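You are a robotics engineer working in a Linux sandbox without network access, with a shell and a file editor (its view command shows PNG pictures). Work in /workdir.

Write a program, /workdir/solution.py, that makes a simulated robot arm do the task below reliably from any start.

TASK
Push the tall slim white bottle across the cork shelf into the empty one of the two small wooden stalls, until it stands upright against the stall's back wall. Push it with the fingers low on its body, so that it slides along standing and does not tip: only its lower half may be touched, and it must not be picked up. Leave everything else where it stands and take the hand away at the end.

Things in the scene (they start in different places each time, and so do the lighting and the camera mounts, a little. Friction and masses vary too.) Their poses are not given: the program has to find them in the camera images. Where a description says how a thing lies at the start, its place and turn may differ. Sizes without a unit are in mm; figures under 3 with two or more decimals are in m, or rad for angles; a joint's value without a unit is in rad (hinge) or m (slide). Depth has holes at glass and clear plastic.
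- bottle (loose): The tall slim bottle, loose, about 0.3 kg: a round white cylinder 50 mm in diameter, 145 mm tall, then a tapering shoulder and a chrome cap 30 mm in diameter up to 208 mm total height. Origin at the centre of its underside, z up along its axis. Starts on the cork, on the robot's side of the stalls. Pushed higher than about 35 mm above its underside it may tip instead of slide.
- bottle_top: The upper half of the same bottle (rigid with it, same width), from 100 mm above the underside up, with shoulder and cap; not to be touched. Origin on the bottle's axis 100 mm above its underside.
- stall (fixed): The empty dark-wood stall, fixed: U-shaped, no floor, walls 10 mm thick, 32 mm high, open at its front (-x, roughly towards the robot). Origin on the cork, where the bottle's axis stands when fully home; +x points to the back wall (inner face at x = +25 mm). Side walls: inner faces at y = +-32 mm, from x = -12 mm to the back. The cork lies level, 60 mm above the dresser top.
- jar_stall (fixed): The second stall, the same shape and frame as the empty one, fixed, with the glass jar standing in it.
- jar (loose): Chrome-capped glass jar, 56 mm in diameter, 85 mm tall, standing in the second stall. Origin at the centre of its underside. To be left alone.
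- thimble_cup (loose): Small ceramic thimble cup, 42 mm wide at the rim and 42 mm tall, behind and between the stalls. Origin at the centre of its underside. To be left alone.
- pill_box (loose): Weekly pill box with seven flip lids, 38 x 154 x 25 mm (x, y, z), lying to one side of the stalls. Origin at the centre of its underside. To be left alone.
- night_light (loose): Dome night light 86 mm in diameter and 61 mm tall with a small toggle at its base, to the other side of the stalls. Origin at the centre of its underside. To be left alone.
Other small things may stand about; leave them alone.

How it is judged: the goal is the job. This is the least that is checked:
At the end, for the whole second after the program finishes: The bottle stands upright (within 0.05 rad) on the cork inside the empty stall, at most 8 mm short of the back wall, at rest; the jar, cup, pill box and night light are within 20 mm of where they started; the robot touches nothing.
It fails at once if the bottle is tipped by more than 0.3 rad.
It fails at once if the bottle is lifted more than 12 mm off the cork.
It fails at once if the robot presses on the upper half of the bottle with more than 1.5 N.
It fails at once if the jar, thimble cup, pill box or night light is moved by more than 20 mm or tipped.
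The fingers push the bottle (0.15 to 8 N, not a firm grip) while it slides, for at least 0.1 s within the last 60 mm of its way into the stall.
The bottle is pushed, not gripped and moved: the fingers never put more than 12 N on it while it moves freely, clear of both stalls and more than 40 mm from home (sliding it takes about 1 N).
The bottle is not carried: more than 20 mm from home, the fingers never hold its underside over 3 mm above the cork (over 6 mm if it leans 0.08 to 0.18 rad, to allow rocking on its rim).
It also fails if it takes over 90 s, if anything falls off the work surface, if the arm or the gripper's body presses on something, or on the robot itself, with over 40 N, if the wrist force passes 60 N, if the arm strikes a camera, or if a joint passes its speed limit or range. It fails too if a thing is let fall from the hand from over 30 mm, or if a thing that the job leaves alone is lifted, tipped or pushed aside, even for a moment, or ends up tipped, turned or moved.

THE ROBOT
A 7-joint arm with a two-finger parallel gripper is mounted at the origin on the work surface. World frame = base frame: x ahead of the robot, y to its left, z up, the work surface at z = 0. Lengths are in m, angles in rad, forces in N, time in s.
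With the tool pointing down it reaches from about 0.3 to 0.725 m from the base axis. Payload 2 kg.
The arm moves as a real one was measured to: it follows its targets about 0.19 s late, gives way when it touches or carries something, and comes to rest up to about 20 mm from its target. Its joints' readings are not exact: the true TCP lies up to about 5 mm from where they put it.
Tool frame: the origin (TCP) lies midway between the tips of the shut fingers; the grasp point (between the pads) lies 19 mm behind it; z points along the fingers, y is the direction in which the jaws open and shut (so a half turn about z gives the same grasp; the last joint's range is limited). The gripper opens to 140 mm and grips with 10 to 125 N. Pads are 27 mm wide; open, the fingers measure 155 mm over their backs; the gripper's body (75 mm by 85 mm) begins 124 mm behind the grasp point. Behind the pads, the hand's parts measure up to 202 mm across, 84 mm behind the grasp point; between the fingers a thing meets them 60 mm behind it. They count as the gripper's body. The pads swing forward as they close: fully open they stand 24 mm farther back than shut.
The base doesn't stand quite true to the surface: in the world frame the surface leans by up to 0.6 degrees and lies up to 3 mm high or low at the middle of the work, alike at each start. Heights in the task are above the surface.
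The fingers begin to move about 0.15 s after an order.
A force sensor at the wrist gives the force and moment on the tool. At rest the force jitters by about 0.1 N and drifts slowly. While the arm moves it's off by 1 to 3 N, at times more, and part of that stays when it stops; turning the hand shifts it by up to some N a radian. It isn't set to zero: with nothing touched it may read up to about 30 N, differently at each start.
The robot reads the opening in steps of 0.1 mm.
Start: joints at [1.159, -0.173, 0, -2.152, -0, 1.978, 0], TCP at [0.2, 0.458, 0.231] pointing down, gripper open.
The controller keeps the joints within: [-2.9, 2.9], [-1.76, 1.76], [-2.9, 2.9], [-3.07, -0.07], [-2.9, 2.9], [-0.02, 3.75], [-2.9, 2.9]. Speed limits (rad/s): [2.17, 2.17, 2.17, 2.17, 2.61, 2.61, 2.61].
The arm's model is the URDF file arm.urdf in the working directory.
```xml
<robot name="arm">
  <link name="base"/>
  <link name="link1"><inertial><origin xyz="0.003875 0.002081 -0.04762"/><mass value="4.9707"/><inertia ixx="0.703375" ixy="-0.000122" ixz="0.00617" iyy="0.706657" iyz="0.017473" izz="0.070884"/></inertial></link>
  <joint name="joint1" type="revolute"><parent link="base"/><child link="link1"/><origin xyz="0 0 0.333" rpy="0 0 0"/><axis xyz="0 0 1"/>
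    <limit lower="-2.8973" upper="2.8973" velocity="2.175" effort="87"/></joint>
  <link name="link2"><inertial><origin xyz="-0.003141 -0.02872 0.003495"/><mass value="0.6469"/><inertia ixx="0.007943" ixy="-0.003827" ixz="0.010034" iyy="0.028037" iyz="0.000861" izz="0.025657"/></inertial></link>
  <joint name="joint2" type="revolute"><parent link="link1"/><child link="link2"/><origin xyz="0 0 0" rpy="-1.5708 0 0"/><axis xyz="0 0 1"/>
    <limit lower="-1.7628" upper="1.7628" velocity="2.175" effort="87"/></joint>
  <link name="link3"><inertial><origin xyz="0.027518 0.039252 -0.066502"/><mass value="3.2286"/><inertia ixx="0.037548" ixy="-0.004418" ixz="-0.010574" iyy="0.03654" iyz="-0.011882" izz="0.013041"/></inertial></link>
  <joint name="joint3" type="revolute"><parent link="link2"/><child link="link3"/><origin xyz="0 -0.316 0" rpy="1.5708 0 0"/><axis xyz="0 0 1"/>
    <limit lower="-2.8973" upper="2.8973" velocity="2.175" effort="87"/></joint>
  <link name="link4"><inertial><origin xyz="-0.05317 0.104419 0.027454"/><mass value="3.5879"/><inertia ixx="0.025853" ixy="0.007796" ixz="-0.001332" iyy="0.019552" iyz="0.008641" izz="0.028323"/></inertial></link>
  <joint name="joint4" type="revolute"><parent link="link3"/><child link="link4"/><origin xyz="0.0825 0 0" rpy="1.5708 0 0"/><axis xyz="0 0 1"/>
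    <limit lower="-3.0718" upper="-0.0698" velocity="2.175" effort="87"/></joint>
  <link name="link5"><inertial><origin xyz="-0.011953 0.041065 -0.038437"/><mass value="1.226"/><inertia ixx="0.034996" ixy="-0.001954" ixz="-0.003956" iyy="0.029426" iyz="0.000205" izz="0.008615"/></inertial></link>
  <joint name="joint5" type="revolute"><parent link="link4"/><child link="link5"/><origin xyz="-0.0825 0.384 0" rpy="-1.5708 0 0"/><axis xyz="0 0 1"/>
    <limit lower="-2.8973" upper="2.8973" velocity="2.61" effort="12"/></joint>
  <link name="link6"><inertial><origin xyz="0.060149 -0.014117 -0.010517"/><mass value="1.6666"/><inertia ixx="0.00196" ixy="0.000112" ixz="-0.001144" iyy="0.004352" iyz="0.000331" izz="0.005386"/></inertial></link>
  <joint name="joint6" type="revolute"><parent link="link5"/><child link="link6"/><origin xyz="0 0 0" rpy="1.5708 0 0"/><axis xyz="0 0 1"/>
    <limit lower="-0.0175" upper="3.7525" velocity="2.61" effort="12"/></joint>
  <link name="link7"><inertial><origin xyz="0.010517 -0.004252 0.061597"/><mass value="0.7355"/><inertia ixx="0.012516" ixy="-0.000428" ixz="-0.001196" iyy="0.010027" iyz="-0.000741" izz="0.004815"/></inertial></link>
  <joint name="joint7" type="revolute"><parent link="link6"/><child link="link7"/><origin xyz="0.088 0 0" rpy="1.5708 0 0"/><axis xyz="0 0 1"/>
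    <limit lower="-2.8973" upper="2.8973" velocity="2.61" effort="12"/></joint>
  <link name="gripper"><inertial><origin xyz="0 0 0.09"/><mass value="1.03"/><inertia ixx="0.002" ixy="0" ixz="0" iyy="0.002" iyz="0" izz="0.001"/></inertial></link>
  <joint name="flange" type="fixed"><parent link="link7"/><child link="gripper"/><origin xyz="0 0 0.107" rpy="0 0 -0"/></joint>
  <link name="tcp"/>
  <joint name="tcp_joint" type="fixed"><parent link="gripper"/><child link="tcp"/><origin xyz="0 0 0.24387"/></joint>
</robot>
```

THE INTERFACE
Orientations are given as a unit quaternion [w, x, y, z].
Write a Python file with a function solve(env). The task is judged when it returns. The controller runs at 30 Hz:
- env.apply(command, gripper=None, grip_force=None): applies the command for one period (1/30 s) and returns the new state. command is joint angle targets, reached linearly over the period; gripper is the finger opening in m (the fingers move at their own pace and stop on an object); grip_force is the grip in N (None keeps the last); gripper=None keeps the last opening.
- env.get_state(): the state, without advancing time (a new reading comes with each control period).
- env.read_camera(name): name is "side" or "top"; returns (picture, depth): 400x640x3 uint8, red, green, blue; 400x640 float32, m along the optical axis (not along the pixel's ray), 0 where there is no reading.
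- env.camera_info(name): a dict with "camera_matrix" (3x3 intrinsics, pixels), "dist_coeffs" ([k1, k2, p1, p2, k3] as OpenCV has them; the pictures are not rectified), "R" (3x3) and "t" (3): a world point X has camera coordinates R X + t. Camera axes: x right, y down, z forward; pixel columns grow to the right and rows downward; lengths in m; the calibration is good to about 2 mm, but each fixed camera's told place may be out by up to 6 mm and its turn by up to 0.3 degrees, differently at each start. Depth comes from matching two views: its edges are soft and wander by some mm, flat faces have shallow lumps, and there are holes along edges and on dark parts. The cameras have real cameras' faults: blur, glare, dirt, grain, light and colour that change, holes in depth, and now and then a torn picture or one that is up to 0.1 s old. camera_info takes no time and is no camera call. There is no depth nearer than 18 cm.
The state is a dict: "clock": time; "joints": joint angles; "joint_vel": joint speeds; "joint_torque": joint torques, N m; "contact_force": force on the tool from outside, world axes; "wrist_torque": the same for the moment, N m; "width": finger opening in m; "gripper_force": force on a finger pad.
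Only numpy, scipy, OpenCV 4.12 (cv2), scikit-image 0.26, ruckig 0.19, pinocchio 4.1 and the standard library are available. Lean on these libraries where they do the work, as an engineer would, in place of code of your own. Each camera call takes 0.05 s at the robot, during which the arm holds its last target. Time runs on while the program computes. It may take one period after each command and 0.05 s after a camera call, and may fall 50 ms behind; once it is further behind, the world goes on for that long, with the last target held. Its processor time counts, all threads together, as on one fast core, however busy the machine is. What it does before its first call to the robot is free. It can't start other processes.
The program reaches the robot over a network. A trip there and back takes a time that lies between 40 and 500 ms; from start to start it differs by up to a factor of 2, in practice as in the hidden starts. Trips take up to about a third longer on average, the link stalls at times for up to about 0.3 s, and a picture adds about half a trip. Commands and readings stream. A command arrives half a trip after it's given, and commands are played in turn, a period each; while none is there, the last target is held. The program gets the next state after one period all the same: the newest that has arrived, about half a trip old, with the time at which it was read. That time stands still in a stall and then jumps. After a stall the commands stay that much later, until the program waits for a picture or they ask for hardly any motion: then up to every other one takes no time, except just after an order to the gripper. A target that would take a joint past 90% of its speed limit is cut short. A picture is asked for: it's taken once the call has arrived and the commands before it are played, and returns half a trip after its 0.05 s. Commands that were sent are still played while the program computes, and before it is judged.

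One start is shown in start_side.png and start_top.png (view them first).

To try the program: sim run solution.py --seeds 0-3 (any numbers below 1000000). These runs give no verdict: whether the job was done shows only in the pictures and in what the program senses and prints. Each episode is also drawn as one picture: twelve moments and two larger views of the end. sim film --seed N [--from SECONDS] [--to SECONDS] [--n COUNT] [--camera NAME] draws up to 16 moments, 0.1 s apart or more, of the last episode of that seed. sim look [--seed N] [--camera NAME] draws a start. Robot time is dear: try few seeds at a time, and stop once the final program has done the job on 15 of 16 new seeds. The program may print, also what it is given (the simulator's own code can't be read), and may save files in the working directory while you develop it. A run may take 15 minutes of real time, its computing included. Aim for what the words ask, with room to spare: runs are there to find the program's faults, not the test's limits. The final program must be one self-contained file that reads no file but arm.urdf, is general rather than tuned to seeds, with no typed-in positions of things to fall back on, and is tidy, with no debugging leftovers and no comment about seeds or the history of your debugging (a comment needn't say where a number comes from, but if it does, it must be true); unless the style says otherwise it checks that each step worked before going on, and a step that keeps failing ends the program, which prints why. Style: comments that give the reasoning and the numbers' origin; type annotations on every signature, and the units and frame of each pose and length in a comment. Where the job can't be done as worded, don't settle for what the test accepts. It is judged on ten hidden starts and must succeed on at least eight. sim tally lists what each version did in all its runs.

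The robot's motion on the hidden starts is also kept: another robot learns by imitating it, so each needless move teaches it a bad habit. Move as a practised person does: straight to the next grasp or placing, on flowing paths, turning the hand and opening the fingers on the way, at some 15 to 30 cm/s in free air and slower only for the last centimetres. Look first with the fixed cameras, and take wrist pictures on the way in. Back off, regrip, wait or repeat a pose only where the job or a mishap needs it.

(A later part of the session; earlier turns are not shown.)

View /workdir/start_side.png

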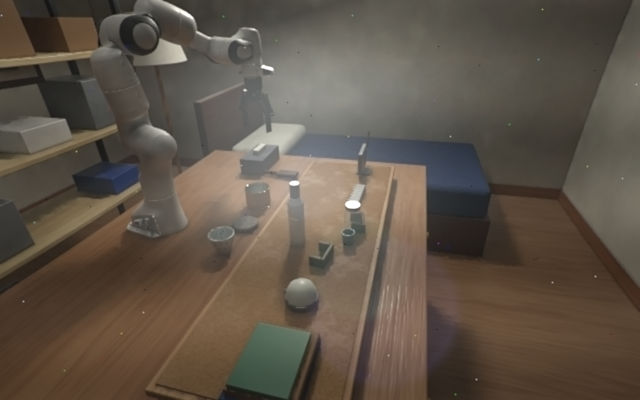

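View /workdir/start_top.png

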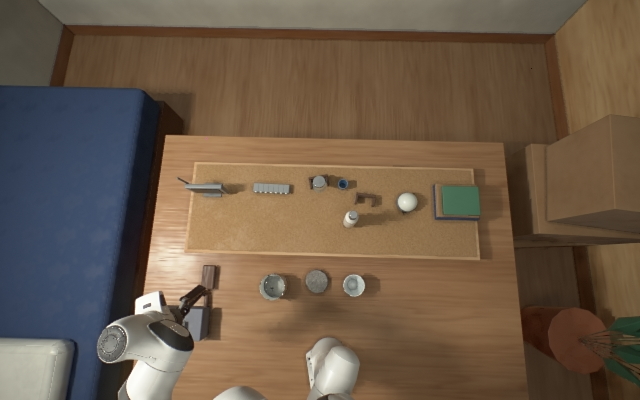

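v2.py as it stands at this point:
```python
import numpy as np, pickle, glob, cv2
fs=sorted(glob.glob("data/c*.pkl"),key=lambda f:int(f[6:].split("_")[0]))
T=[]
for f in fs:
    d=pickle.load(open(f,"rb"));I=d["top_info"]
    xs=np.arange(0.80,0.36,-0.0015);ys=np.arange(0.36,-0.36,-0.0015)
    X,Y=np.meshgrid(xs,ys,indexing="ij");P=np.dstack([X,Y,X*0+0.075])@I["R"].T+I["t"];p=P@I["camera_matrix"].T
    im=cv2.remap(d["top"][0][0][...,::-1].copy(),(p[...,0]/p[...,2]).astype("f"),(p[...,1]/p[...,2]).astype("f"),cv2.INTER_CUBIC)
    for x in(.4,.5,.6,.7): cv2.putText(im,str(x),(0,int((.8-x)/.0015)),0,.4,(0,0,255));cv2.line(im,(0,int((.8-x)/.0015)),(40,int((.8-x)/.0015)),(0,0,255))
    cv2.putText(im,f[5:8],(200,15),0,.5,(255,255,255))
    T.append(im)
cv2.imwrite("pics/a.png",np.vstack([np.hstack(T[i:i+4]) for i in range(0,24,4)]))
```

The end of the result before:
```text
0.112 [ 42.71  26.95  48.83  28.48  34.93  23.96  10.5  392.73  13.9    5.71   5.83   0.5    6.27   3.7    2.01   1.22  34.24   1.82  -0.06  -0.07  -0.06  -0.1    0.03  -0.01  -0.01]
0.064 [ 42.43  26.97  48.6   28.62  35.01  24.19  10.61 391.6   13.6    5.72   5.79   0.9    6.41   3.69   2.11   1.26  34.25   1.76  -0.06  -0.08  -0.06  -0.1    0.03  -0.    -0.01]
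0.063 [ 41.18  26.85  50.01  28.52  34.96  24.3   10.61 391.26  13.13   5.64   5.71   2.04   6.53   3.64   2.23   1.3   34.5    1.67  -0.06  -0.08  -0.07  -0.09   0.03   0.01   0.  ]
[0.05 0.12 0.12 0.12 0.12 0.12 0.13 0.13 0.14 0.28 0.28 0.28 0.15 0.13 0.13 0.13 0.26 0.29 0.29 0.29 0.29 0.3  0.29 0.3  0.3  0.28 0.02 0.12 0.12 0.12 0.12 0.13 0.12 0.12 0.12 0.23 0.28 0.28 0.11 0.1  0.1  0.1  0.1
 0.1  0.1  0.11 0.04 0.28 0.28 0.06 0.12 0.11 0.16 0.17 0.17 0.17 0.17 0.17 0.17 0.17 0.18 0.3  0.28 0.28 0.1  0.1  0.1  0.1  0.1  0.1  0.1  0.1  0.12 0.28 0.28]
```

```bash
cd /workdir; cat > solution.py <<'E'
"""Push the tall bottle across the cork shelf into the empty stall.

The jaws are set narrower than the bottle, so that the two fingertips form a cradle which centres the
bottle and can steer it without gripping.  The hand leans back, clear of the bottle's upper half.

1. Fit the bottle and the empty stall to the depth pictures; all else that stands up is an obstacle.
2. Plan a smooth path for the bottle, and a swing of the hand that flows into it.
3. Just before the stall's mouth, look where the bottle really is.  Bottle and stall are then measured
   by one camera, so the errors of its mount and of the arm's readings drop out.
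4. Push until the back wall is felt, check by camera, and take the hand away.

Units: m, rad, s, N.  Frames:
  world  the robot's base frame.
  shelf  the world's x and y, with z measured up from the cork.
  stall  origin where the bottle's axis is home, +x towards the back wall.
A "hand pose" is [x, y, z, heading, tilt] in the shelf frame: (x, y) is the axis of a bottle seated in
the cradle, z the height of the fingertips' leading edge, heading the direction of pushing (about z,
from +x) and tilt the hand's lean back from the vertical.
"""
from __future__ import annotations

from collections import deque
from dataclasses import dataclass
from typing import Any, Callable

import cv2
import numpy as np
import pinocchio as pin
from scipy import ndimage
from scipy.interpolate import BPoly
from scipy.optimize import least_squares
from scipy.spatial import cKDTree
from scipy.spatial.transform import Rotation
from scipy.special import expit

cv2.setNumThreads(1)  # all threads' processor time counts

Array = np.ndarray
Shape = Callable[[Array, Array], Array]  # (xy in the thing's frame, z) -> horizontal signed distance, m

DT = 1 / 30  # s, control period

# Sizes from the task description, m.
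CORK_HEIGHT = 0.060
REACH = (0.28, 0.80)  # from the base axis: the arm's reach, widened a little
BOTTLE_RADIUS, BOTTLE_HEIGHT, CAP_RADIUS = 0.025, 0.208, 0.015
SHOULDER = (0.145, 0.168)  # heights between which it tapers; the upper one is estimated from the pictures
WALL, WALL_HEIGHT = 0.010, 0.032
STALL_FRONT, STALL_BACK, STALL_SIDE = -0.012, 0.025, 0.032  # stall frame: mouth and inner faces
JAR_HEIGHT = 0.085
PAD_HALF_WIDTH = 0.0135

# The cradle.  With this gap the fingertips touch 40 degrees either side of the line of pushing: wide
# enough to steer and to catch a bottle 1 cm off line, yet too blunt a wedge to jam on it.
GAP = 0.032  # m
SEAT = float(np.sqrt(BOTTLE_RADIUS**2 - (GAP / 2) ** 2))  # m, fingertips' leading edge to the bottle's axis
PUSH_HEIGHT = 0.023  # m: 12 mm under the 35 mm that may tip it, with the tips' trailing edge 12 mm over the cork
# The hand's body clears the bottle from 15 degrees of lean on; near the base the elbow allows no more.
# Farther out 26 degrees keeps the wrist out of the top camera's view of the bottle.
TILTS, TILT_RADII = np.radians([15.0, 26.0]), (0.46, 0.58)  # rad; m, bottle's axis from the base axis
RUN_UP = 0.020  # m of level travel before the touch: more than the cameras' and the arm's errors together
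LOOK_AT = 0.058  # m of path left at the look before the mouth: 25 mm before the walls can be met
OVERTRAVEL = 0.016  # m past home at most: some 7 N on the arm's 450 N/m
WALL_FORCE = 2.5  # N over the sliding force that counts as the back wall
BUMP_FORCE = 12.0  # N: more than sliding and the sensor's error can explain
HOME_SLACK = 0.005  # m short of the wall that the camera may report: 3 mm under the task's limit
ATTEMPTS = 3

# Speeds, m/s and rad/s.  At PUSH_SPEED a dead stop would rock the bottle by under 0.01 rad.
AIR_SPEED, TOUCH_SPEED, PUSH_SPEED, ENTRY_SPEED, HOME_SPEED = 0.30, 0.035, 0.075, 0.030, 0.018
AIR_TURN, PUSH_TURN = 1.3, 0.9
ACCELERATION = 0.5  # m/s^2

# Spheres that cover the hand at GAP: x, y, z in the tool frame and radius, m.
HAND = np.array([[0, side * y, -back, radius] for side in (-1, 1) for y, back, radius in
                 [(0.020, 0.008, 0.015), (0.020, 0.032, 0.015), (0.024, 0.058, 0.018),
                  (0.040, 0.085, 0.022), (0.046, 0.115, 0.024)]]
                + [[0, 0, -0.175, 0.045], [0, 0, -0.235, 0.048]])


class Failure(Exception):
    """The job cannot go on; the message says why."""


# ------------------------------------------------------------------------------------------ geometry

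def direction(angle: float | Array) -> Array:
    """Unit vectors (..., 2) at the given angles (rad) from +x."""
    return np.stack([np.cos(angle), np.sin(angle)], axis=-1)


def to_local(xy: Array, pose: Array) -> Array:
    """Shelf-frame points (..., 2; m) in the frame of pose = [x, y] or [x, y, yaw] (shelf frame; m, rad)."""
    yaw = pose[2] if len(pose) > 2 else 0.0
    return (xy - pose[:2]) @ direction(np.array([yaw, yaw + np.pi / 2])).T


def bottle_shape(xy: Array, z: Array) -> Array:
    """Signed distance (m) to the bottle's outline at height z (m), in its own frame."""
    return np.hypot(xy[..., 0], xy[..., 1]) - np.interp(z, SHOULDER, (BOTTLE_RADIUS, CAP_RADIUS))


def stall_shape(xy: Array, z: Array | None = None) -> Array:
    """Signed distance (m) to the stall's walls, in the stall frame; it is the same at all heights."""
    x, y = xy[..., 0], np.abs(xy[..., 1])

    def box(dx: Array, dy: Array) -> Array:
        return np.hypot(np.maximum(dx, 0), np.maximum(dy, 0)) + np.minimum(np.maximum(dx, dy), 0)

    behind, beside = x - STALL_BACK - WALL, y - STALL_SIDE - WALL
    return np.minimum(box(np.maximum(STALL_BACK - x, behind), beside),
                      box(np.maximum(STALL_FRONT - x, behind), np.maximum(STALL_SIDE - y, beside)))


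def tool_frames(poses: Array) -> tuple[Array, Array]:
    """TCP positions (n, 3; m, shelf frame) and tool rotations (n, 3, 3) for hand poses (n, 5)."""
    heading, tilt = poses[:, 3], poses[:, 4]
    rotations = Rotation.from_euler("ZYX", np.c_[heading, -tilt, np.full(len(poses), np.pi)]).as_matrix()
    edge = np.c_[poses[:, :2] - SEAT * direction(heading), poses[:, 2]]
    return edge - PAD_HALF_WIDTH * rotations[:, :, 0], rotations


def hand_pose(tcp: Array, rotation: Array) -> Array:
    """The hand pose of a TCP position (m, shelf frame) and tool rotation: the inverse of tool_frames."""
    heading, pitch, _ = Rotation.from_matrix(rotation).as_euler("ZYX")
    edge = tcp + PAD_HALF_WIDTH * rotation[:, 0]
    return np.r_[edge[:2] + SEAT * direction(heading), edge[2], heading, -pitch]


def hand_spheres(poses: Array) -> Array:
    """Centres (n, spheres, 3; m, shelf frame) of the HAND spheres at hand poses (n, 5)."""
    tcp, rotations = tool_frames(poses)
    return tcp[:, None] + HAND[:, :3] @ rotations.transpose(0, 2, 1)


def bezier_basis(controls: int, samples: int) -> tuple[Array, Array]:
    """Matrices (samples, controls) that turn a Bezier curve's control points into points and tangents."""
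    curve, u = BPoly(np.eye(controls)[:, None], [0, 1]), np.linspace(0, 1, samples)
    return curve(u), curve(u, 1)


def arc_length(points: Array) -> Array:
    """Distance (m) along a polyline (n, d) at each of its points."""
    return np.r_[0, np.cumsum(np.linalg.norm(np.diff(points, axis=0), axis=1))]


def resample(rows: Array, at: Array, of: Array) -> Array:
    """Rows (n, d), given at the rising parameter values `of`, interpolated at the values `at`."""
    return np.stack([np.interp(at, of, column) for column in rows.T], axis=-1)


# ---------------------------------------------------------------------------------------- perception

class Camera:
    """A fixed depth camera.  It is levelled on the cork, so that it measures in the shelf frame."""

    def __init__(self, env: Any, name: str, frames: int) -> None:
        self.env, self.name = env, name
        info = env.camera_info(name)
        self.matrix = np.asarray(info["camera_matrix"], float)
        self.distortion = np.asarray(info["dist_coeffs"], float)
        self.rotation = np.asarray(info["R"], float).T  # camera axes in the world, then in the shelf frame
        self.origin = -self.rotation @ np.asarray(info["t"], float)  # m, likewise
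        self.depth = self.read(frames)  # m; of the undisturbed scene
        pixels = np.indices(self.depth.shape, np.float32)[::-1].reshape(2, -1).T
        ideal = cv2.undistortPoints(pixels[:, None].copy(), self.matrix, self.distortion)
        self.rays = np.dstack([ideal.reshape(*self.depth.shape, 2), np.ones(self.depth.shape)]) @ self.rotation.T
        self.cork_z, self.cork = self.level()

    def read(self, frames: int) -> Array:
        """Depth (m, 0 in holes): the median of the frames' readings, which outvotes a torn frame."""
        stack = np.sort([self.env.read_camera(self.name)[1] for _ in range(frames)], axis=0)
        holes = np.minimum((stack == 0).sum(axis=0), frames - 1)
        middle = np.stack([(holes + frames - 1) // 2, (holes + frames) // 2])
        return np.take_along_axis(stack, middle, axis=0).mean(axis=0)

    def level(self) -> tuple[float, Array]:
        """Move into the shelf frame.  Returns the cork's height (m, world) and points (n, 2; m) on it."""
        points = self.points(self.depth)[::2, ::2].reshape(-1, 3)
        radius = np.hypot(points[:, 0], points[:, 1])
        points = points[(np.abs(points[:, 2] - CORK_HEIGHT) < 0.02) & (radius > REACH[0]) & (radius < REACH[1])]
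        if len(points) < 500:
            raise Failure(f"the {self.name} camera does not see the cork")
        centre = np.median(points, axis=0)
        design, near = np.c_[points[:, :2] - centre[:2], np.ones(len(points))], np.ones(len(points), bool)
        for tolerance in (0.010, 0.006, 0.005, 0.005):  # m, down to twice the depth noise
            plane = np.linalg.lstsq(design[near], points[near, 2], rcond=None)[0]
            near = np.abs(design @ plane - points[:, 2]) < tolerance
        turn = Rotation.from_rotvec([-plane[1], plane[0], 0]).as_matrix()
        self.origin = turn @ (self.origin - [*centre[:2], plane[2]]) + [*centre[:2], 0]
        self.rotation, self.rays = turn @ self.rotation, self.rays @ turn.T
        return float(plane[2]), points[near, :2]

    def points(self, depth: Array) -> Array:
        """The point (m, shelf frame) seen in each pixel; NaN in holes."""
        return self.origin + self.rays * np.where(depth > 0, depth, np.nan)[..., None]

    def project(self, points: Array) -> Array:
        """Pixel coordinates (n, 2) of points (n, 3; m, shelf frame), to first order in the distortion."""
        local = (points - self.origin) @ self.rotation
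        ideal = local[:, :2] / local[:, 2:]
        ideal *= 1 + self.distortion[0] * (ideal**2).sum(axis=1, keepdims=True)
        return ideal @ self.matrix[:2, :2].T + self.matrix[:2, 2]

    def outline(self, xy: Array, radius: float, low: float, high: float) -> Array:
        """Mask of the pixels covered by an upright cylinder at xy (all in m, shelf frame)."""
        ring = xy + radius * direction(np.linspace(0, 2 * np.pi, 16))
        pixels = self.project(np.vstack([np.c_[ring, np.full(16, z)] for z in (low, high)]))
        mask = np.zeros(self.depth.shape, np.uint8)
        return cv2.fillConvexPoly(mask, cv2.convexHull(np.round(pixels).astype(np.int32)), 1) > 0

    def fit(self, depth: Array, pixels: Array, shape: Shape, low: float, high: float,
            guess: Array) -> tuple[Array, float]:
        """Fit the part of an upright thing between two heights (m) to the depth in the masked pixels.

        The height at which each ray meets the shape is rendered with soft edges, like the camera's own.
        Returns the pose (as guess: shelf frame; m, rad) and the mean misfit as a share of high - low.
        """
        pixels = pixels & (depth > 0)
        rays = self.rays[pixels]
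        if len(rays) < 60:
            return guess, 1.0
        seen = np.clip((self.origin[2] + rays[:, 2] * depth[pixels] - low) / (high - low), 0, 1)
        z = high - (high - low) * (np.arange(12) + 0.5) / 12
        xy = self.origin[:2] + rays[:, None, :2] * ((z - self.origin[2]) / rays[:, 2:])[..., None]

        def misfit(pose: Array) -> Array:
            inside = expit(-shape(to_local(xy, pose), z) / 0.0012)  # m: about a third of a pixel
            return np.maximum.accumulate(inside, axis=1).mean(axis=1) - seen

        best = least_squares(misfit, guess, x_scale=[0.003, 0.003, 0.1][:len(guess)], loss="soft_l1",
                             f_scale=0.2, ftol=1e-3, max_nfev=12)
        return best.x, float(np.abs(best.fun).mean())

    def fit_bottle(self, depth: Array, guess: Array) -> Array | None:
        """The axis (x, y; m, shelf frame) of an upright bottle within 3 cm of guess, or None."""
        low = JAR_HEIGHT + 0.010  # above all else on the shelf, and above the fingers' reach
        pixels = self.outline(guess, 0.055, low, BOTTLE_HEIGHT) & (depth > 0)
        points = self.origin + self.rays[pixels] * depth[pixels, None]
        neck = points[(points[:, 2] > SHOULDER[0]) & (points[:, 2] < BOTTLE_HEIGHT + 0.010)
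                      & (np.linalg.norm(points[:, :2] - guess, axis=1) < 0.040)]
        if len(neck) < 20:
            return None
        xy = np.median(neck[:, :2], axis=0)
        xy, misfit = self.fit(depth, self.outline(xy, 0.036, low, BOTTLE_HEIGHT), bottle_shape,
                              low, BOTTLE_HEIGHT, xy)
        self.misfit = misfit
        return xy if misfit < 0.12 else None


class Scene:
    """What the cameras show at the start.  All places are in m in the shelf frame."""

    def __init__(self, env: Any) -> None:
        self.top, side = Camera(env, "top", 3), Camera(env, "side", 1)
        # Each camera's height is out by some mm, and so is the stated one: take the mean of the three.
        self.cork_z = (self.top.cork_z + side.cork_z + CORK_HEIGHT) / 3  # m, world
        self.bottle = self.find_bottle()  # x, y
        # The two mounts err independently, so the midpoint is the better guess: shift both onto it.
        second = side.fit_bottle(side.depth, self.bottle)
        if second is not None:
            shift = (second - self.bottle) / 2
            self.shift = shift
            self.top.origin[:2] += shift
            side.origin[:2] -= shift
            self.bottle = self.bottle + shift
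        self.stall = self.find_stall()  # x, y, yaw
        points = np.vstack([self.obstacle_points(self.top), self.obstacle_points(side), self.glass_points()])
        self.obstacles, self.footprints = self.columns(points)

    def find_bottle(self) -> Array:
        """Try each blob that is as tall as the bottle, largest first, until one has its shape."""
        points = self.top.points(self.top.depth)
        radius = np.hypot(points[..., 0], points[..., 1])
        tall = (points[..., 2] > SHOULDER[0]) & (points[..., 2] < BOTTLE_HEIGHT + 0.010)
        labels, count = ndimage.label(tall & (radius > REACH[0]) & (radius < REACH[1]))
        sizes = np.bincount(labels.ravel())[1:]
        for index in np.argsort(-sizes)[:min(count, 6)]:
            xy = self.top.fit_bottle(self.top.depth, np.median(points[labels == index + 1, :2], axis=0))
            if xy is not None:
                return xy
        raise Failure("no upright bottle is in sight")

    def find_stall(self) -> Array:
        """Search a height map for a bare U, then refine it.  The jar's lid and glass spoil the other U."""
        cell, half = 0.003, 18  # m; cells from the template's middle to its edge
        corner, far = self.top.cork.min(axis=0), self.top.cork.max(axis=0)
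        grid = np.stack(np.meshgrid(*[np.arange(a, b, cell) for a, b in zip(corner, far)], indexing="ij"), -1)
        pixels = self.top.project(np.c_[grid.reshape(-1, 2), np.full(grid[..., 0].size, WALL_HEIGHT)])
        heights = np.clip(np.nan_to_num(self.top.points(self.top.depth)[..., 2] / WALL_HEIGHT, nan=0.5), -1, 2)
        heights = cv2.remap(heights.astype(np.float32), pixels.reshape(grid.shape).astype(np.float32), None,
                            cv2.INTER_LINEAR)
        patch = (np.moveaxis(np.indices((2 * half + 1,) * 2), 0, -1) - half) * cell
        found = []
        for yaw in np.linspace(-0.75, 0.75, 11):  # its mouth faces roughly towards the robot
            distance = stall_shape(to_local(patch, np.array([0, 0, yaw])))
            counted = (distance < 0.008) | (np.linalg.norm(patch, axis=-1) < BOTTLE_RADIUS)
            score = cv2.matchTemplate(heights, expit(-distance / 0.0015).astype(np.float32), cv2.TM_SQDIFF,
                                      mask=counted.astype(np.float32)) / counted.sum()
            row, column = np.unravel_index(score.argmin(), score.shape)
            found.append((score[row, column], *grid[row + half, column + half], yaw))
        guess = np.array(min(found)[1:])
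        points = self.top.points(self.top.depth)
        pixels = self.top.outline(guess[:2], 0.062, 0, WALL_HEIGHT) & (points[..., 2] < WALL_HEIGHT + 0.012)
        pixels[pixels] = stall_shape(to_local(points[pixels][:, :2], guess)) < 0.012
        pose, misfit = self.top.fit(self.top.depth, pixels, stall_shape, 0, WALL_HEIGHT, guess)
        self.smis = (min(found)[0], misfit)
        if misfit > 0.18:
            raise Failure("no empty stall is in sight")
        return pose

    def obstacle_points(self, camera: Camera) -> Array:
        """Points (n, 3) on all that stands higher than the cork, but for the bottle, stall and robot."""
        points = camera.points(camera.depth)
        # Pixels on a depth edge float between the near and the far thing; 5 cm is more than any slope gives.
        step = cv2.morphologyEx(cv2.medianBlur(camera.depth, 3), cv2.MORPH_GRADIENT, np.ones((3, 3)))
        radius = np.hypot(points[..., 0], points[..., 1])
        keep = ((points[..., 2] > 0.014) & (points[..., 2] < SHOULDER[0]) & (radius > 0.2) & (radius < REACH[1])
                & (step < 0.05) & ~camera.outline(self.bottle, BOTTLE_RADIUS + 0.008, 0, BOTTLE_HEIGHT))
        points = points[cv2.morphologyEx(keep.astype(np.uint8), cv2.MORPH_OPEN, np.ones((2, 2))).astype(bool) & keep]
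        return points[stall_shape(to_local(points[:, :2], self.stall)) > 0.012]

    def glass_points(self) -> Array:
        """Points (n, 3) for the broad holes in the top view, which are glass or clear plastic."""
        holes = cv2.morphologyEx((self.top.depth == 0).astype(np.uint8), cv2.MORPH_OPEN, np.ones((3, 3))) > 0
        rays = self.top.rays[holes & ~self.top.outline(self.bottle, BOTTLE_RADIUS + 0.012, 0, BOTTLE_HEIGHT)]
        # Put at half a wall's height, about that of the jar's foot and the pill box's lids.
        points = self.top.origin + rays * (WALL_HEIGHT / 2 - self.top.origin[2]) / rays[:, 2:]
        points[:, 2] = WALL_HEIGHT
        radius = np.hypot(points[:, 0], points[:, 1])
        return points[(radius > self.bottle[0] - 0.1) & (radius < REACH[1])
                      & (stall_shape(to_local(points[:, :2], self.stall)) > 0.012)]

    @staticmethod
    def columns(points: Array) -> tuple[cKDTree, cKDTree]:
        """Search trees of the obstacles, filled in down to the cork, and of their footprints."""
        cell = 0.003  # m
        solid = np.vstack([points * [1, 1, share] for share in (1, 0.75, 0.5, 0.25)])
        return (cKDTree(np.unique(np.round(solid / cell), axis=0) * cell),
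                cKDTree(np.unique(np.round(points[:, :2] / cell), axis=0) * cell))

    def hand_clearance(self, spheres: Array) -> Array:
        """Gap (m) from each HAND sphere (centres n, spheres, 3) to the obstacles, up to about 3 cm."""
        return np.minimum(self.obstacles.query(spheres, distance_upper_bound=0.08)[0], 0.08) - HAND[:, 3]

    def stall_clearance(self, spheres: Array) -> Array:
        """Gap (m) from each HAND sphere (centres n, spheres, 3) to the empty stall."""
        across = stall_shape(to_local(spheres[..., :2], self.stall))
        return np.hypot(np.maximum(across, 0), np.maximum(spheres[..., 2] - WALL_HEIGHT, 0)) - HAND[:, 3]

    def look_at_bottle(self, guess: Array, frames: int = 1) -> Array | None:
        """The bottle's axis (x, y) as the top camera now shows it near guess, or None."""
        return self.top.fit_bottle(self.top.read(frames), guess)


# ------------------------------------------------------------------------------------------ planning

def pushing_poses(xy: Array, heading: Array) -> Array:
    """Hand poses (n, 5) that push a bottle at xy (n, 2; m, shelf frame) along heading (n; rad)."""
    tilt = np.interp(np.linalg.norm(xy, axis=1), TILT_RADII, TILTS)
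    return np.c_[xy, np.full(len(xy), PUSH_HEIGHT), heading, tilt]


def plan_push(scene: Scene, bottle: Array) -> Array:
    """Hand poses from the run-up behind the bottle (x, y; m, shelf frame) to home.

    The bottle's path is a Bezier curve and the hand faces along it.  The curve is short, turns gently,
    keeps bottle and hand off the obstacles, and ends along the stall's axis as far as they allow.
    """
    home, axis = scene.stall[:2], direction(scene.stall[2])
    coarse, fine = bezier_basis(6, 32), bezier_basis(6, 200)

    def poses_of(inner: Array, basis: tuple[Array, Array]) -> Array:
        controls = np.vstack([bottle, inner.reshape(-1, 2), home])
        xy, tangent = basis[0] @ controls, basis[1] @ controls
        heading = np.unwrap(np.arctan2(tangent[::-1, 1], tangent[::-1, 0]))[::-1]
        run_up = bottle - np.linspace(RUN_UP, 0, len(xy) // 16, endpoint=False)[:, None] * direction(heading[0])
        return pushing_poses(np.vstack([run_up, xy]), np.r_[np.full(len(run_up), heading[0]), heading])

    def gaps(poses: Array) -> tuple[Array, Array]:
        on_path = poses[len(poses) // 17:, :2]
        return (scene.footprints.query(on_path)[0] - BOTTLE_RADIUS,
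                scene.hand_clearance(hand_spheres(poses)).min(axis=1))

    def costs(inner: Array) -> Array:
        poses = poses_of(inner, coarse)
        step = np.diff(arc_length(poses[:, :2])) + 1e-5
        local = to_local(poses[:, :2], scene.stall)
        # The last 5 cm should lie on the stall's axis, so that the bottle is lined up before the mouth.
        lining_up = expit((0.050 - np.linalg.norm(local, axis=1)) / 0.006)
        wanted = np.interp(-local[:, 0], (0.012, 0.040), (0.0, 0.012))  # m of room to the stall's walls
        bottle_gap, hand_gap = gaps(poses)
        return np.r_[25 * step,  # short, and evenly sampled
                     0.05 * np.diff(poses[:, 3]) / np.sqrt(step),  # bending energy
                     25 * lining_up * local[:, 1],
                     0.5 * lining_up * (poses[:, 3] - scene.stall[2]),
                     100 * np.maximum(wanted - stall_shape(local) + BOTTLE_RADIUS, 0),
                     60 * np.maximum(0.018 - bottle_gap, 0),  # m: room for the errors of the first look
                     60 * np.maximum(0.012 - hand_gap, 0),
                     60 * np.maximum(0.004 - scene.stall_clearance(hand_spheres(poses)).min(axis=1), 0) * (1 - lining_up)]

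    # The direct way first; only if that is tight, ways that swing wider round what stands in front of the stall.
    span = min(float(np.linalg.norm(home - bottle)), 0.12)
    tried = []
    for swing in (0.0, 0.07, 0.13):  # m
        gate = home - axis * (0.6 * span + swing)
        guess = np.r_[(2 * bottle + gate - axis * swing) / 3, (bottle + 3 * gate) / 4, gate, home - axis * span / 4]
        best = least_squares(costs, guess, x_scale=0.02, diff_step=1e-4, ftol=3e-3, max_nfev=25)
        poses = poses_of(best.x, fine)
        room = min(gap.min() for gap in gaps(poses))
        tried.append((best.cost, room, poses))
        if room > 0.010:
            break
    _, room, poses = min(tried, key=lambda entry: entry[0])
    scene.room = [(round(t[0], 2), round(t[1] * 1e3)) for t in tried]
    if room < 0:
        raise Failure("there is no free way from the bottle to the stall")
    return poses


def plan_approach(scene: Scene, start: Array, goal: Array, bottle: Array) -> Array:
    """Hand poses from start to goal, arriving level along goal's heading, clear of the bottle and all else."""
    coarse, fine = bezier_basis(5, 28)[0], bezier_basis(5, 200)[0]
    behind = -np.r_[direction(goal[3]), 0]

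    def poses_of(inner: Array, basis: Array) -> Array:
        controls = np.vstack([start[:3], inner.reshape(2, 3), goal[:3] + 0.020 * behind, goal[:3]])
        xyz = basis @ controls
        along = arc_length(xyz)
        u = np.minimum(along / (0.97 * along[-1]), 1)[:, None]  # the hand turns on the way
        return np.c_[xyz, start[3:] + (goal[3:] - start[3:]) * u**2 * (3 - 2 * u)]

    def gaps(poses: Array) -> tuple[Array, Array]:
        spheres = hand_spheres(poses)
        across = bottle_shape(spheres[..., :2] - bottle, spheres[..., 2])
        to_bottle = np.hypot(np.maximum(across, 0), np.maximum(spheres[..., 2] - BOTTLE_HEIGHT, 0)) - HAND[:, 3]
        others = np.minimum(scene.hand_clearance(spheres), scene.stall_clearance(spheres))
        return to_bottle.min(axis=1), others.min(axis=1)

    def costs(inner: Array) -> Array:
        poses = poses_of(inner, coarse)
        left = np.linalg.norm(poses[:, :3] - goal[:3], axis=1)  # margins shrink as the hand slows and arrives
        to_bottle, to_others = gaps(poses)
        return np.r_[10 * np.diff(poses[:, :3], axis=0).ravel(),
                     40 * np.diff(poses[:, :3], 2, axis=0).ravel(),
                     60 * np.maximum(np.interp(left, (0, 0.08), (0.010, 0.045)) - to_bottle, 0),
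                     60 * np.maximum(np.interp(left, (0, 0.08), (0.008, 0.030)) - to_others, 0),
                     60 * np.maximum(goal[2] + np.interp(left, (0.015, 0.12), (0, 0.040)) - poses[:, 2], 0)]

    # The first guess passes on the robot's side of the bottle, and above the low things.
    gate = goal[:3] + 0.08 * behind + [-0.08, 0, 0.08]
    guess = np.r_[(start[:3] + gate) / 2, gate]
    poses = poses_of(least_squares(costs, guess, x_scale=0.05, ftol=3e-3, max_nfev=20).x, fine)
    scene.aroom = [round(gap.min() * 1e3) for gap in gaps(poses)]
    if min(gap.min() for gap in gaps(poses)) < 0:
        raise Failure("there is no free way for the hand to get behind the bottle")
    return poses
E
cat > off.py <<'E'
import numpy as np, pickle, glob, cv2, time, sys
import solution as S
np.set_printoptions(precision=1,suppress=True,linewidth=220)
fs=sorted(glob.glob("data/c*.pkl"),key=lambda f:int(f[6:].split("_")[0]))
class Env:
    def __init__(s,f): s.d=pickle.load(open(f,"rb"));s.i={"top":0,"side":0}
    def camera_info(s,n): return s.d[n+"_info"]
    def read_camera(s,n): s.i[n]+=1;return s.d[n][(s.i[n]-1)%len(s.d[n])]
if __name__=="__main__":
  T=[]
  for f in fs:
    e=Env(f);t=time.process_time();sc=S.Scene(e);t1=time.process_time()
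    P=S.plan_push(sc,sc.bottle);t2=time.process_time()
    A=S.plan_approach(sc,np.array([.213,.488,.171,1.159,0]),P[0],sc.bottle);t3=time.process_time()
    m0=sc.top.misfit
    singles=np.array([sc.look_at_bottle(sc.bottle)-sc.bottle for i in range(3)])
    print(f[5:8],sc.bottle*1e3,sc.stall*[1e3,1e3,57.3],"shift",getattr(sc,"shift",np.zeros(1))*1e3,"mis %.3f %.3f %.3f"%(m0,*sc.smis),"rep",abs(singles).max(0)*1e3,sc.room,sc.aroom,"t %.2f %.2f %.2f"%(t1-t,t2-t1,t3-t2),"h0 %.0f"%(P[0,3]*57.3))
    r=.0015;xs=np.arange(0.78,0.32,-r);ys=np.arange(0.36,-0.36,-r)
    X,Y=np.meshgrid(xs,ys,indexing="ij");p=sc.top.project(np.c_[X.ravel(),Y.ravel(),X.ravel()*0+.03]).reshape(*X.shape,2).astype("f")
    im=cv2.remap(e.d["top"][0][0][...,::-1].copy(),p,None,cv2.INTER_CUBIC)
    px=lambda a:np.round(np.stack([(.36-a[...,1])/r,(.78-a[...,0])/r],-1)).astype(np.int32)
    for q in px(sc.footprints.data): cv2.circle(im,tuple(map(int,q)),0,(0,0,255),-1)
    d=S.stall_shape(S.to_local(np.dstack([X,Y]),sc.stall));im[abs(d)<.0007]=(0,255,0)
    cv2.polylines(im,[px(P[:,:2])],False,(255,0,0));cv2.polylines(im,[px(S.tool_frames(A)[0])],False,(255,255,255));cv2.circle(im,tuple(map(int,px(sc.bottle))),17,(255,0,0))
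    cv2.putText(im,f[5:8],(200,15),0,.5,(255,255,255));T.append(im)
  cv2.imwrite("pics/a.png",np.vstack([np.hstack(T[i:i+4]) for i in range(0,24,4)]))
E
OMP_NUM_THREADS=1 OPENBLAS_NUM_THREADS=1 python3 off.py
```

```text
c0_ [570.2  46.6] [679.6 149.9  -7.2] shift [-2.2  2.2] mis 0.046 0.018 0.083 rep [1.3 1.1] [(np.float64(0.43), 32)] [18, 32] t 2.05 0.12 0.10 h0 76
c1_ [574.  -65.6] [674.4 108.8 -10.2] shift [-3.3 -0.6] mis 0.021 0.020 0.082 rep [0.9 1. ] [(np.float64(2.24), 8), (np.float64(1.56), 7), (np.float64(1.63), 8)] [18, 32] t 1.52 1.02 0.08 h0 105
c2_ [491.6  26.3] [706.9 -85.   -1.4] shift [0.5 1.6] mis 0.027 0.022 0.104 rep [1.4 0.9] [(np.float64(0.7), 32)] [18, 32] t 1.58 0.17 0.10 h0 -39
c3_ [550.8  59.5] [ 625.3 -102.3    9.7] shift [ 2.2 -6.3] mis 0.027 0.017 0.079 rep [1.4 0.8] [(np.float64(0.67), 12)] [18, 15] t 1.09 0.12 0.05 h0 -77
c4_ [514.3  37. ] [ 673.7 -109.    -5.7] shift [-2.4  1.7] mis 0.029 0.023 0.069 rep [1.3 0.8] [(np.float64(0.62), 32)] [18, 32] t 0.82 0.08 0.04 h0 -56
c5_ [571.5  39.2] [677.7  64.2  -8.5] shift [-0.9 -1.8] mis 0.033 0.028 0.078 rep [0.7 0.2] [(np.float64(0.22), 32)] [18, 32] t 1.06 0.05 0.03 h0 41
c6_ [487. -94.] [676.4 149.6   5.9] shift [-2.6  2.4] mis 0.040 0.031 0.089 rep [0.9 0.1] [(np.float64(1.17), 32)] [18, 32] t 0.89 0.19 0.04 h0 72
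c7_ [494.5  79.4] [662.7 151.1  -2.1] shift [0.3 6. ] mis 0.042 0.023 0.108 rep [1.6 1.9] [(np.float64(0.44), 32)] [18, 32] t 1.10 0.06 0.03 h0 36
c8_ [534.4 -46.3] [651.1 -50.4  -4.7] shift [-1.5  0.5] mis 0.021 0.026 0.081 rep [0.9 0.8] [(np.float64(0.2), 32)] [18, 32] t 1.14 0.05 0.05 h0 2
c9_ [536.5  13. ] [649.9 -34.9   4.2] shift [-6.  -0.2] mis 0.025 0.027 0.088 rep [0.8 1.6] [(np.float64(0.27), 32)] [18, 32] t 1.05 0.04 0.03 h0 -51
c10 [464.4 -75.5] [ 690.2 -122.6   -9.3] shift [-5.1  1. ] mis 0.041 0.027 0.076 rep [0.7 0.7] [(np.float64(0.6), 32)] [18, 32] t 1.17 0.04 0.05 h0 -13
c11 [509.9  -0.4] [683.3 -96.7  -4.8] shift [-5.2  0.1] mis 0.040 0.027 0.090 rep [1.  0.5] [(np.float64(0.5), 32)] [18, 32] t 1.15 0.05 0.03 h0 -43
c12 [501.2   0.6] [656.3  97.   -8.8] shift [-2.3  3.9] mis 0.034 0.021 0.086 rep [1.2 1.1] [(np.float64(0.49), 32)] [18, 32] t 1.07 0.08 0.05 h0 52
c13 [581.3 -46.1] [694.6  69.4 -10.8] shift [ 3.6 -2.4] mis 0.044 0.025 0.084 rep [0.8 0.4] [(np.float64(0.5), 12)] [18, 14] t 0.76 0.11 0.08 h0 67
c14 [581.2  20.5] [647.4 -62.6   6.3] shift [-0.9 -1.3] mis 0.044 0.024 0.082 rep [2.3 2.6] [(np.float64(2.74), 1), (np.float64(3.44), -14), (np.float64(3.71), -13)] [18, 14] t 0.82 0.81 0.06 h0 -81
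c15 [542.6 -20.2] [629.  -76.6  -1.9] shift [ 1.  -0.5] mis 0.038 0.025 0.085 rep [2.1 0.6] [(np.float64(0.25), 32)] [18, 32] t 1.10 0.26 0.13 h0 -73
c16 [469.4  90.5] [688.1 111.3  -4.8] shift [ 2.5 -9. ] mis 0.041 0.027 0.080 rep [0.8 0.8] [(np.float64(0.56), 32)] [18, 32] t 1.30 0.09 0.06 h0 11
c17 [498.3  53.1] [660.9  88.  -11.3] shift [-1.   1.3] mis 0.034 0.023 0.080 rep [1.6 0.1] [(np.float64(0.38), 32)] [18, 32] t 1.27 0.06 0.05 h0 29
c18 [561.7  23.7] [ 677.8 -137.6  -10.5] shift [-2.3 -1.5] mis 0.033 0.025 0.087 rep [1.4 0.5] [(np.float64(0.57), 32)] [18, 32] t 1.41 0.08 0.04 h0 -74
c19 [592.9  42.8] [ 658.5 -112.9   -9.5] shift [-1.7  2.4] mis 0.035 0.024 0.088 rep [0.5 1.4] [(np.float64(0.53), 26)] [18, 32] t 1.12 0.10 0.07 h0 -92
c20 [561.4 -54.3] [653.6 132.2 -10.6] shift [-4.3 -3. ] mis 0.029 0.021 0.080 rep [1.  0.3] [(np.float64(0.86), 10)] [18, 23] t 1.48 0.56 0.13 h0 70
c21 [529.3 -44.3] [ 653.  -119.8   -2.2] shift [0.6 1. ] mis 0.030 0.026 0.089 rep [2.2 0.8] [(np.float64(0.33), 32)] [18, 32] t 1.05 0.04 0.05 h0 -54
c22 [548.9  16.8] [690.9 -72.9   3.5] shift [-1.   1.7] mis 0.042 0.026 0.071 rep [1.6 1.1] [(np.float64(0.42), 32)] [18, 32] t 1.59 0.09 0.06 h0 -55
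c23 [467.4 -51.8] [667.1  95.   -9.5] shift [-4.1 -0.6] mis 0.035 0.014 0.096 rep [0.4 0.3] [(np.float64(0.81), 32)] [18, 32] t 1.37 0.25 0.13 h0 57
```

View /workdir/pics/a.png

```bash
cd /workdir; cat > prof.py <<'E'
from off import *
import cProfile,pstats
e=Env(fs[4]);S.Scene(e)
cProfile.run("S.Scene(e)","/tmp/p");pstats.Stats("/tmp/p").sort_stats("cumtime").print_stats(22)
E
OMP_NUM_THREADS=1 OPENBLAS_NUM_THREADS=1 python3 prof.py | cut -c1-150
```

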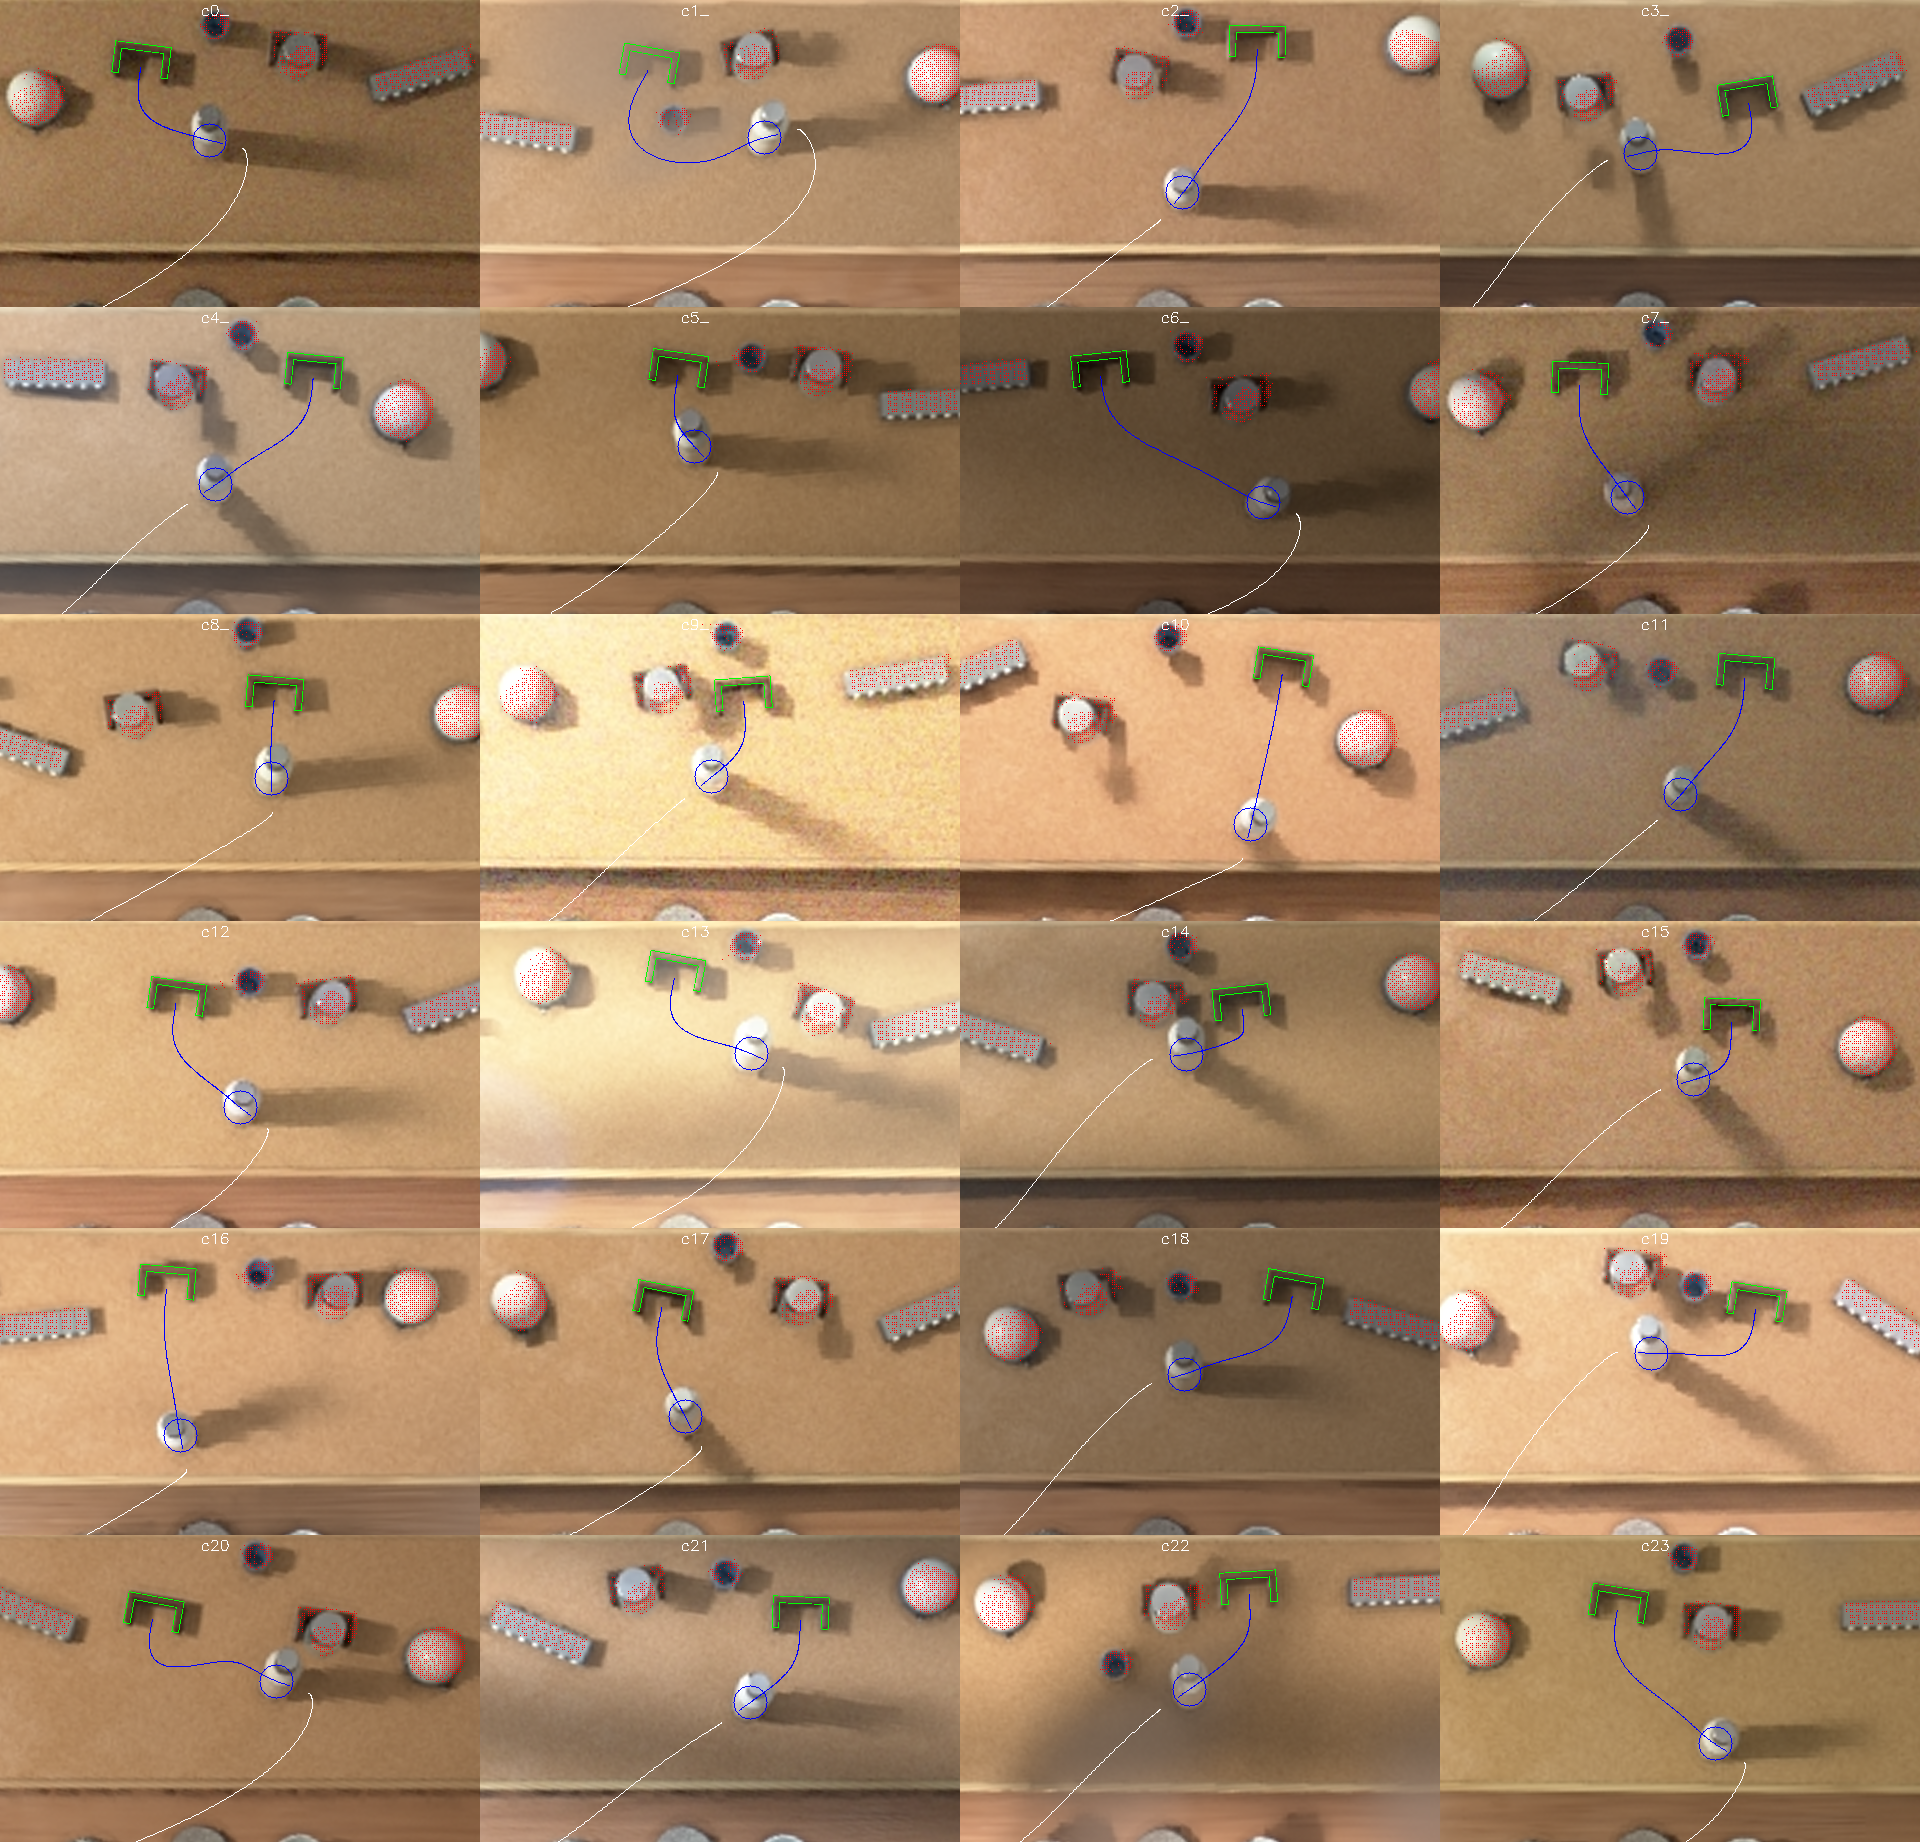

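```text
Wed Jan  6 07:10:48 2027    /tmp/p

         11772 function calls (11751 primitive calls) in 0.751 seconds

   Ordered by: cumulative time
   List reduced from 313 to 22 due to restriction <22>

   ncalls  tottime  percall  cumtime  percall filename:lineno(function)
        1    0.000    0.000    0.751    0.751 {built-in method builtins.exec}
        1    0.000    0.000    0.751    0.751 <string>:1(<module>)
        1    0.001    0.001    0.751    0.751 /workdir/solution.py:254(__init__)
        1    0.005    0.005    0.483    0.483 /workdir/solution.py:284(find_stall)
       11    0.439    0.040    0.439    0.040 {matchTemplate}
        2    0.026    0.013    0.158    0.079 /workdir/solution.py:157(__init__)
        7    0.065    0.009    0.065    0.009 /workdir/solution.py:194(points)
        2    0.011    0.005    0.048    0.024 /workdir/solution.py:177(level)
        3    0.004    0.001    0.048    0.016 /workdir/solution.py:212(fit)
        2    0.003    0.002    0.043    0.022 /workdir/solution.py:235(fit_bottle)
        2    0.043    0.022    0.043    0.022 {undistortPoints}
        2    0.005    0.002    0.031    0.016 /workdir/solution.py:170(read)
        4    0.031    0.008    0.031    0.008 {method 'sort' of 'numpy.ndarray' objects}
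        1    0.008    0.008    0.029    0.029 /workdir/solution.py:271(find_bottle)
       67    0.004    0.000    0.029    0.000 /workdir/solution.py:227(misfit)
        2    0.010    0.005    0.027    0.013 /workdir/solution.py:312(obstacle_points)
```

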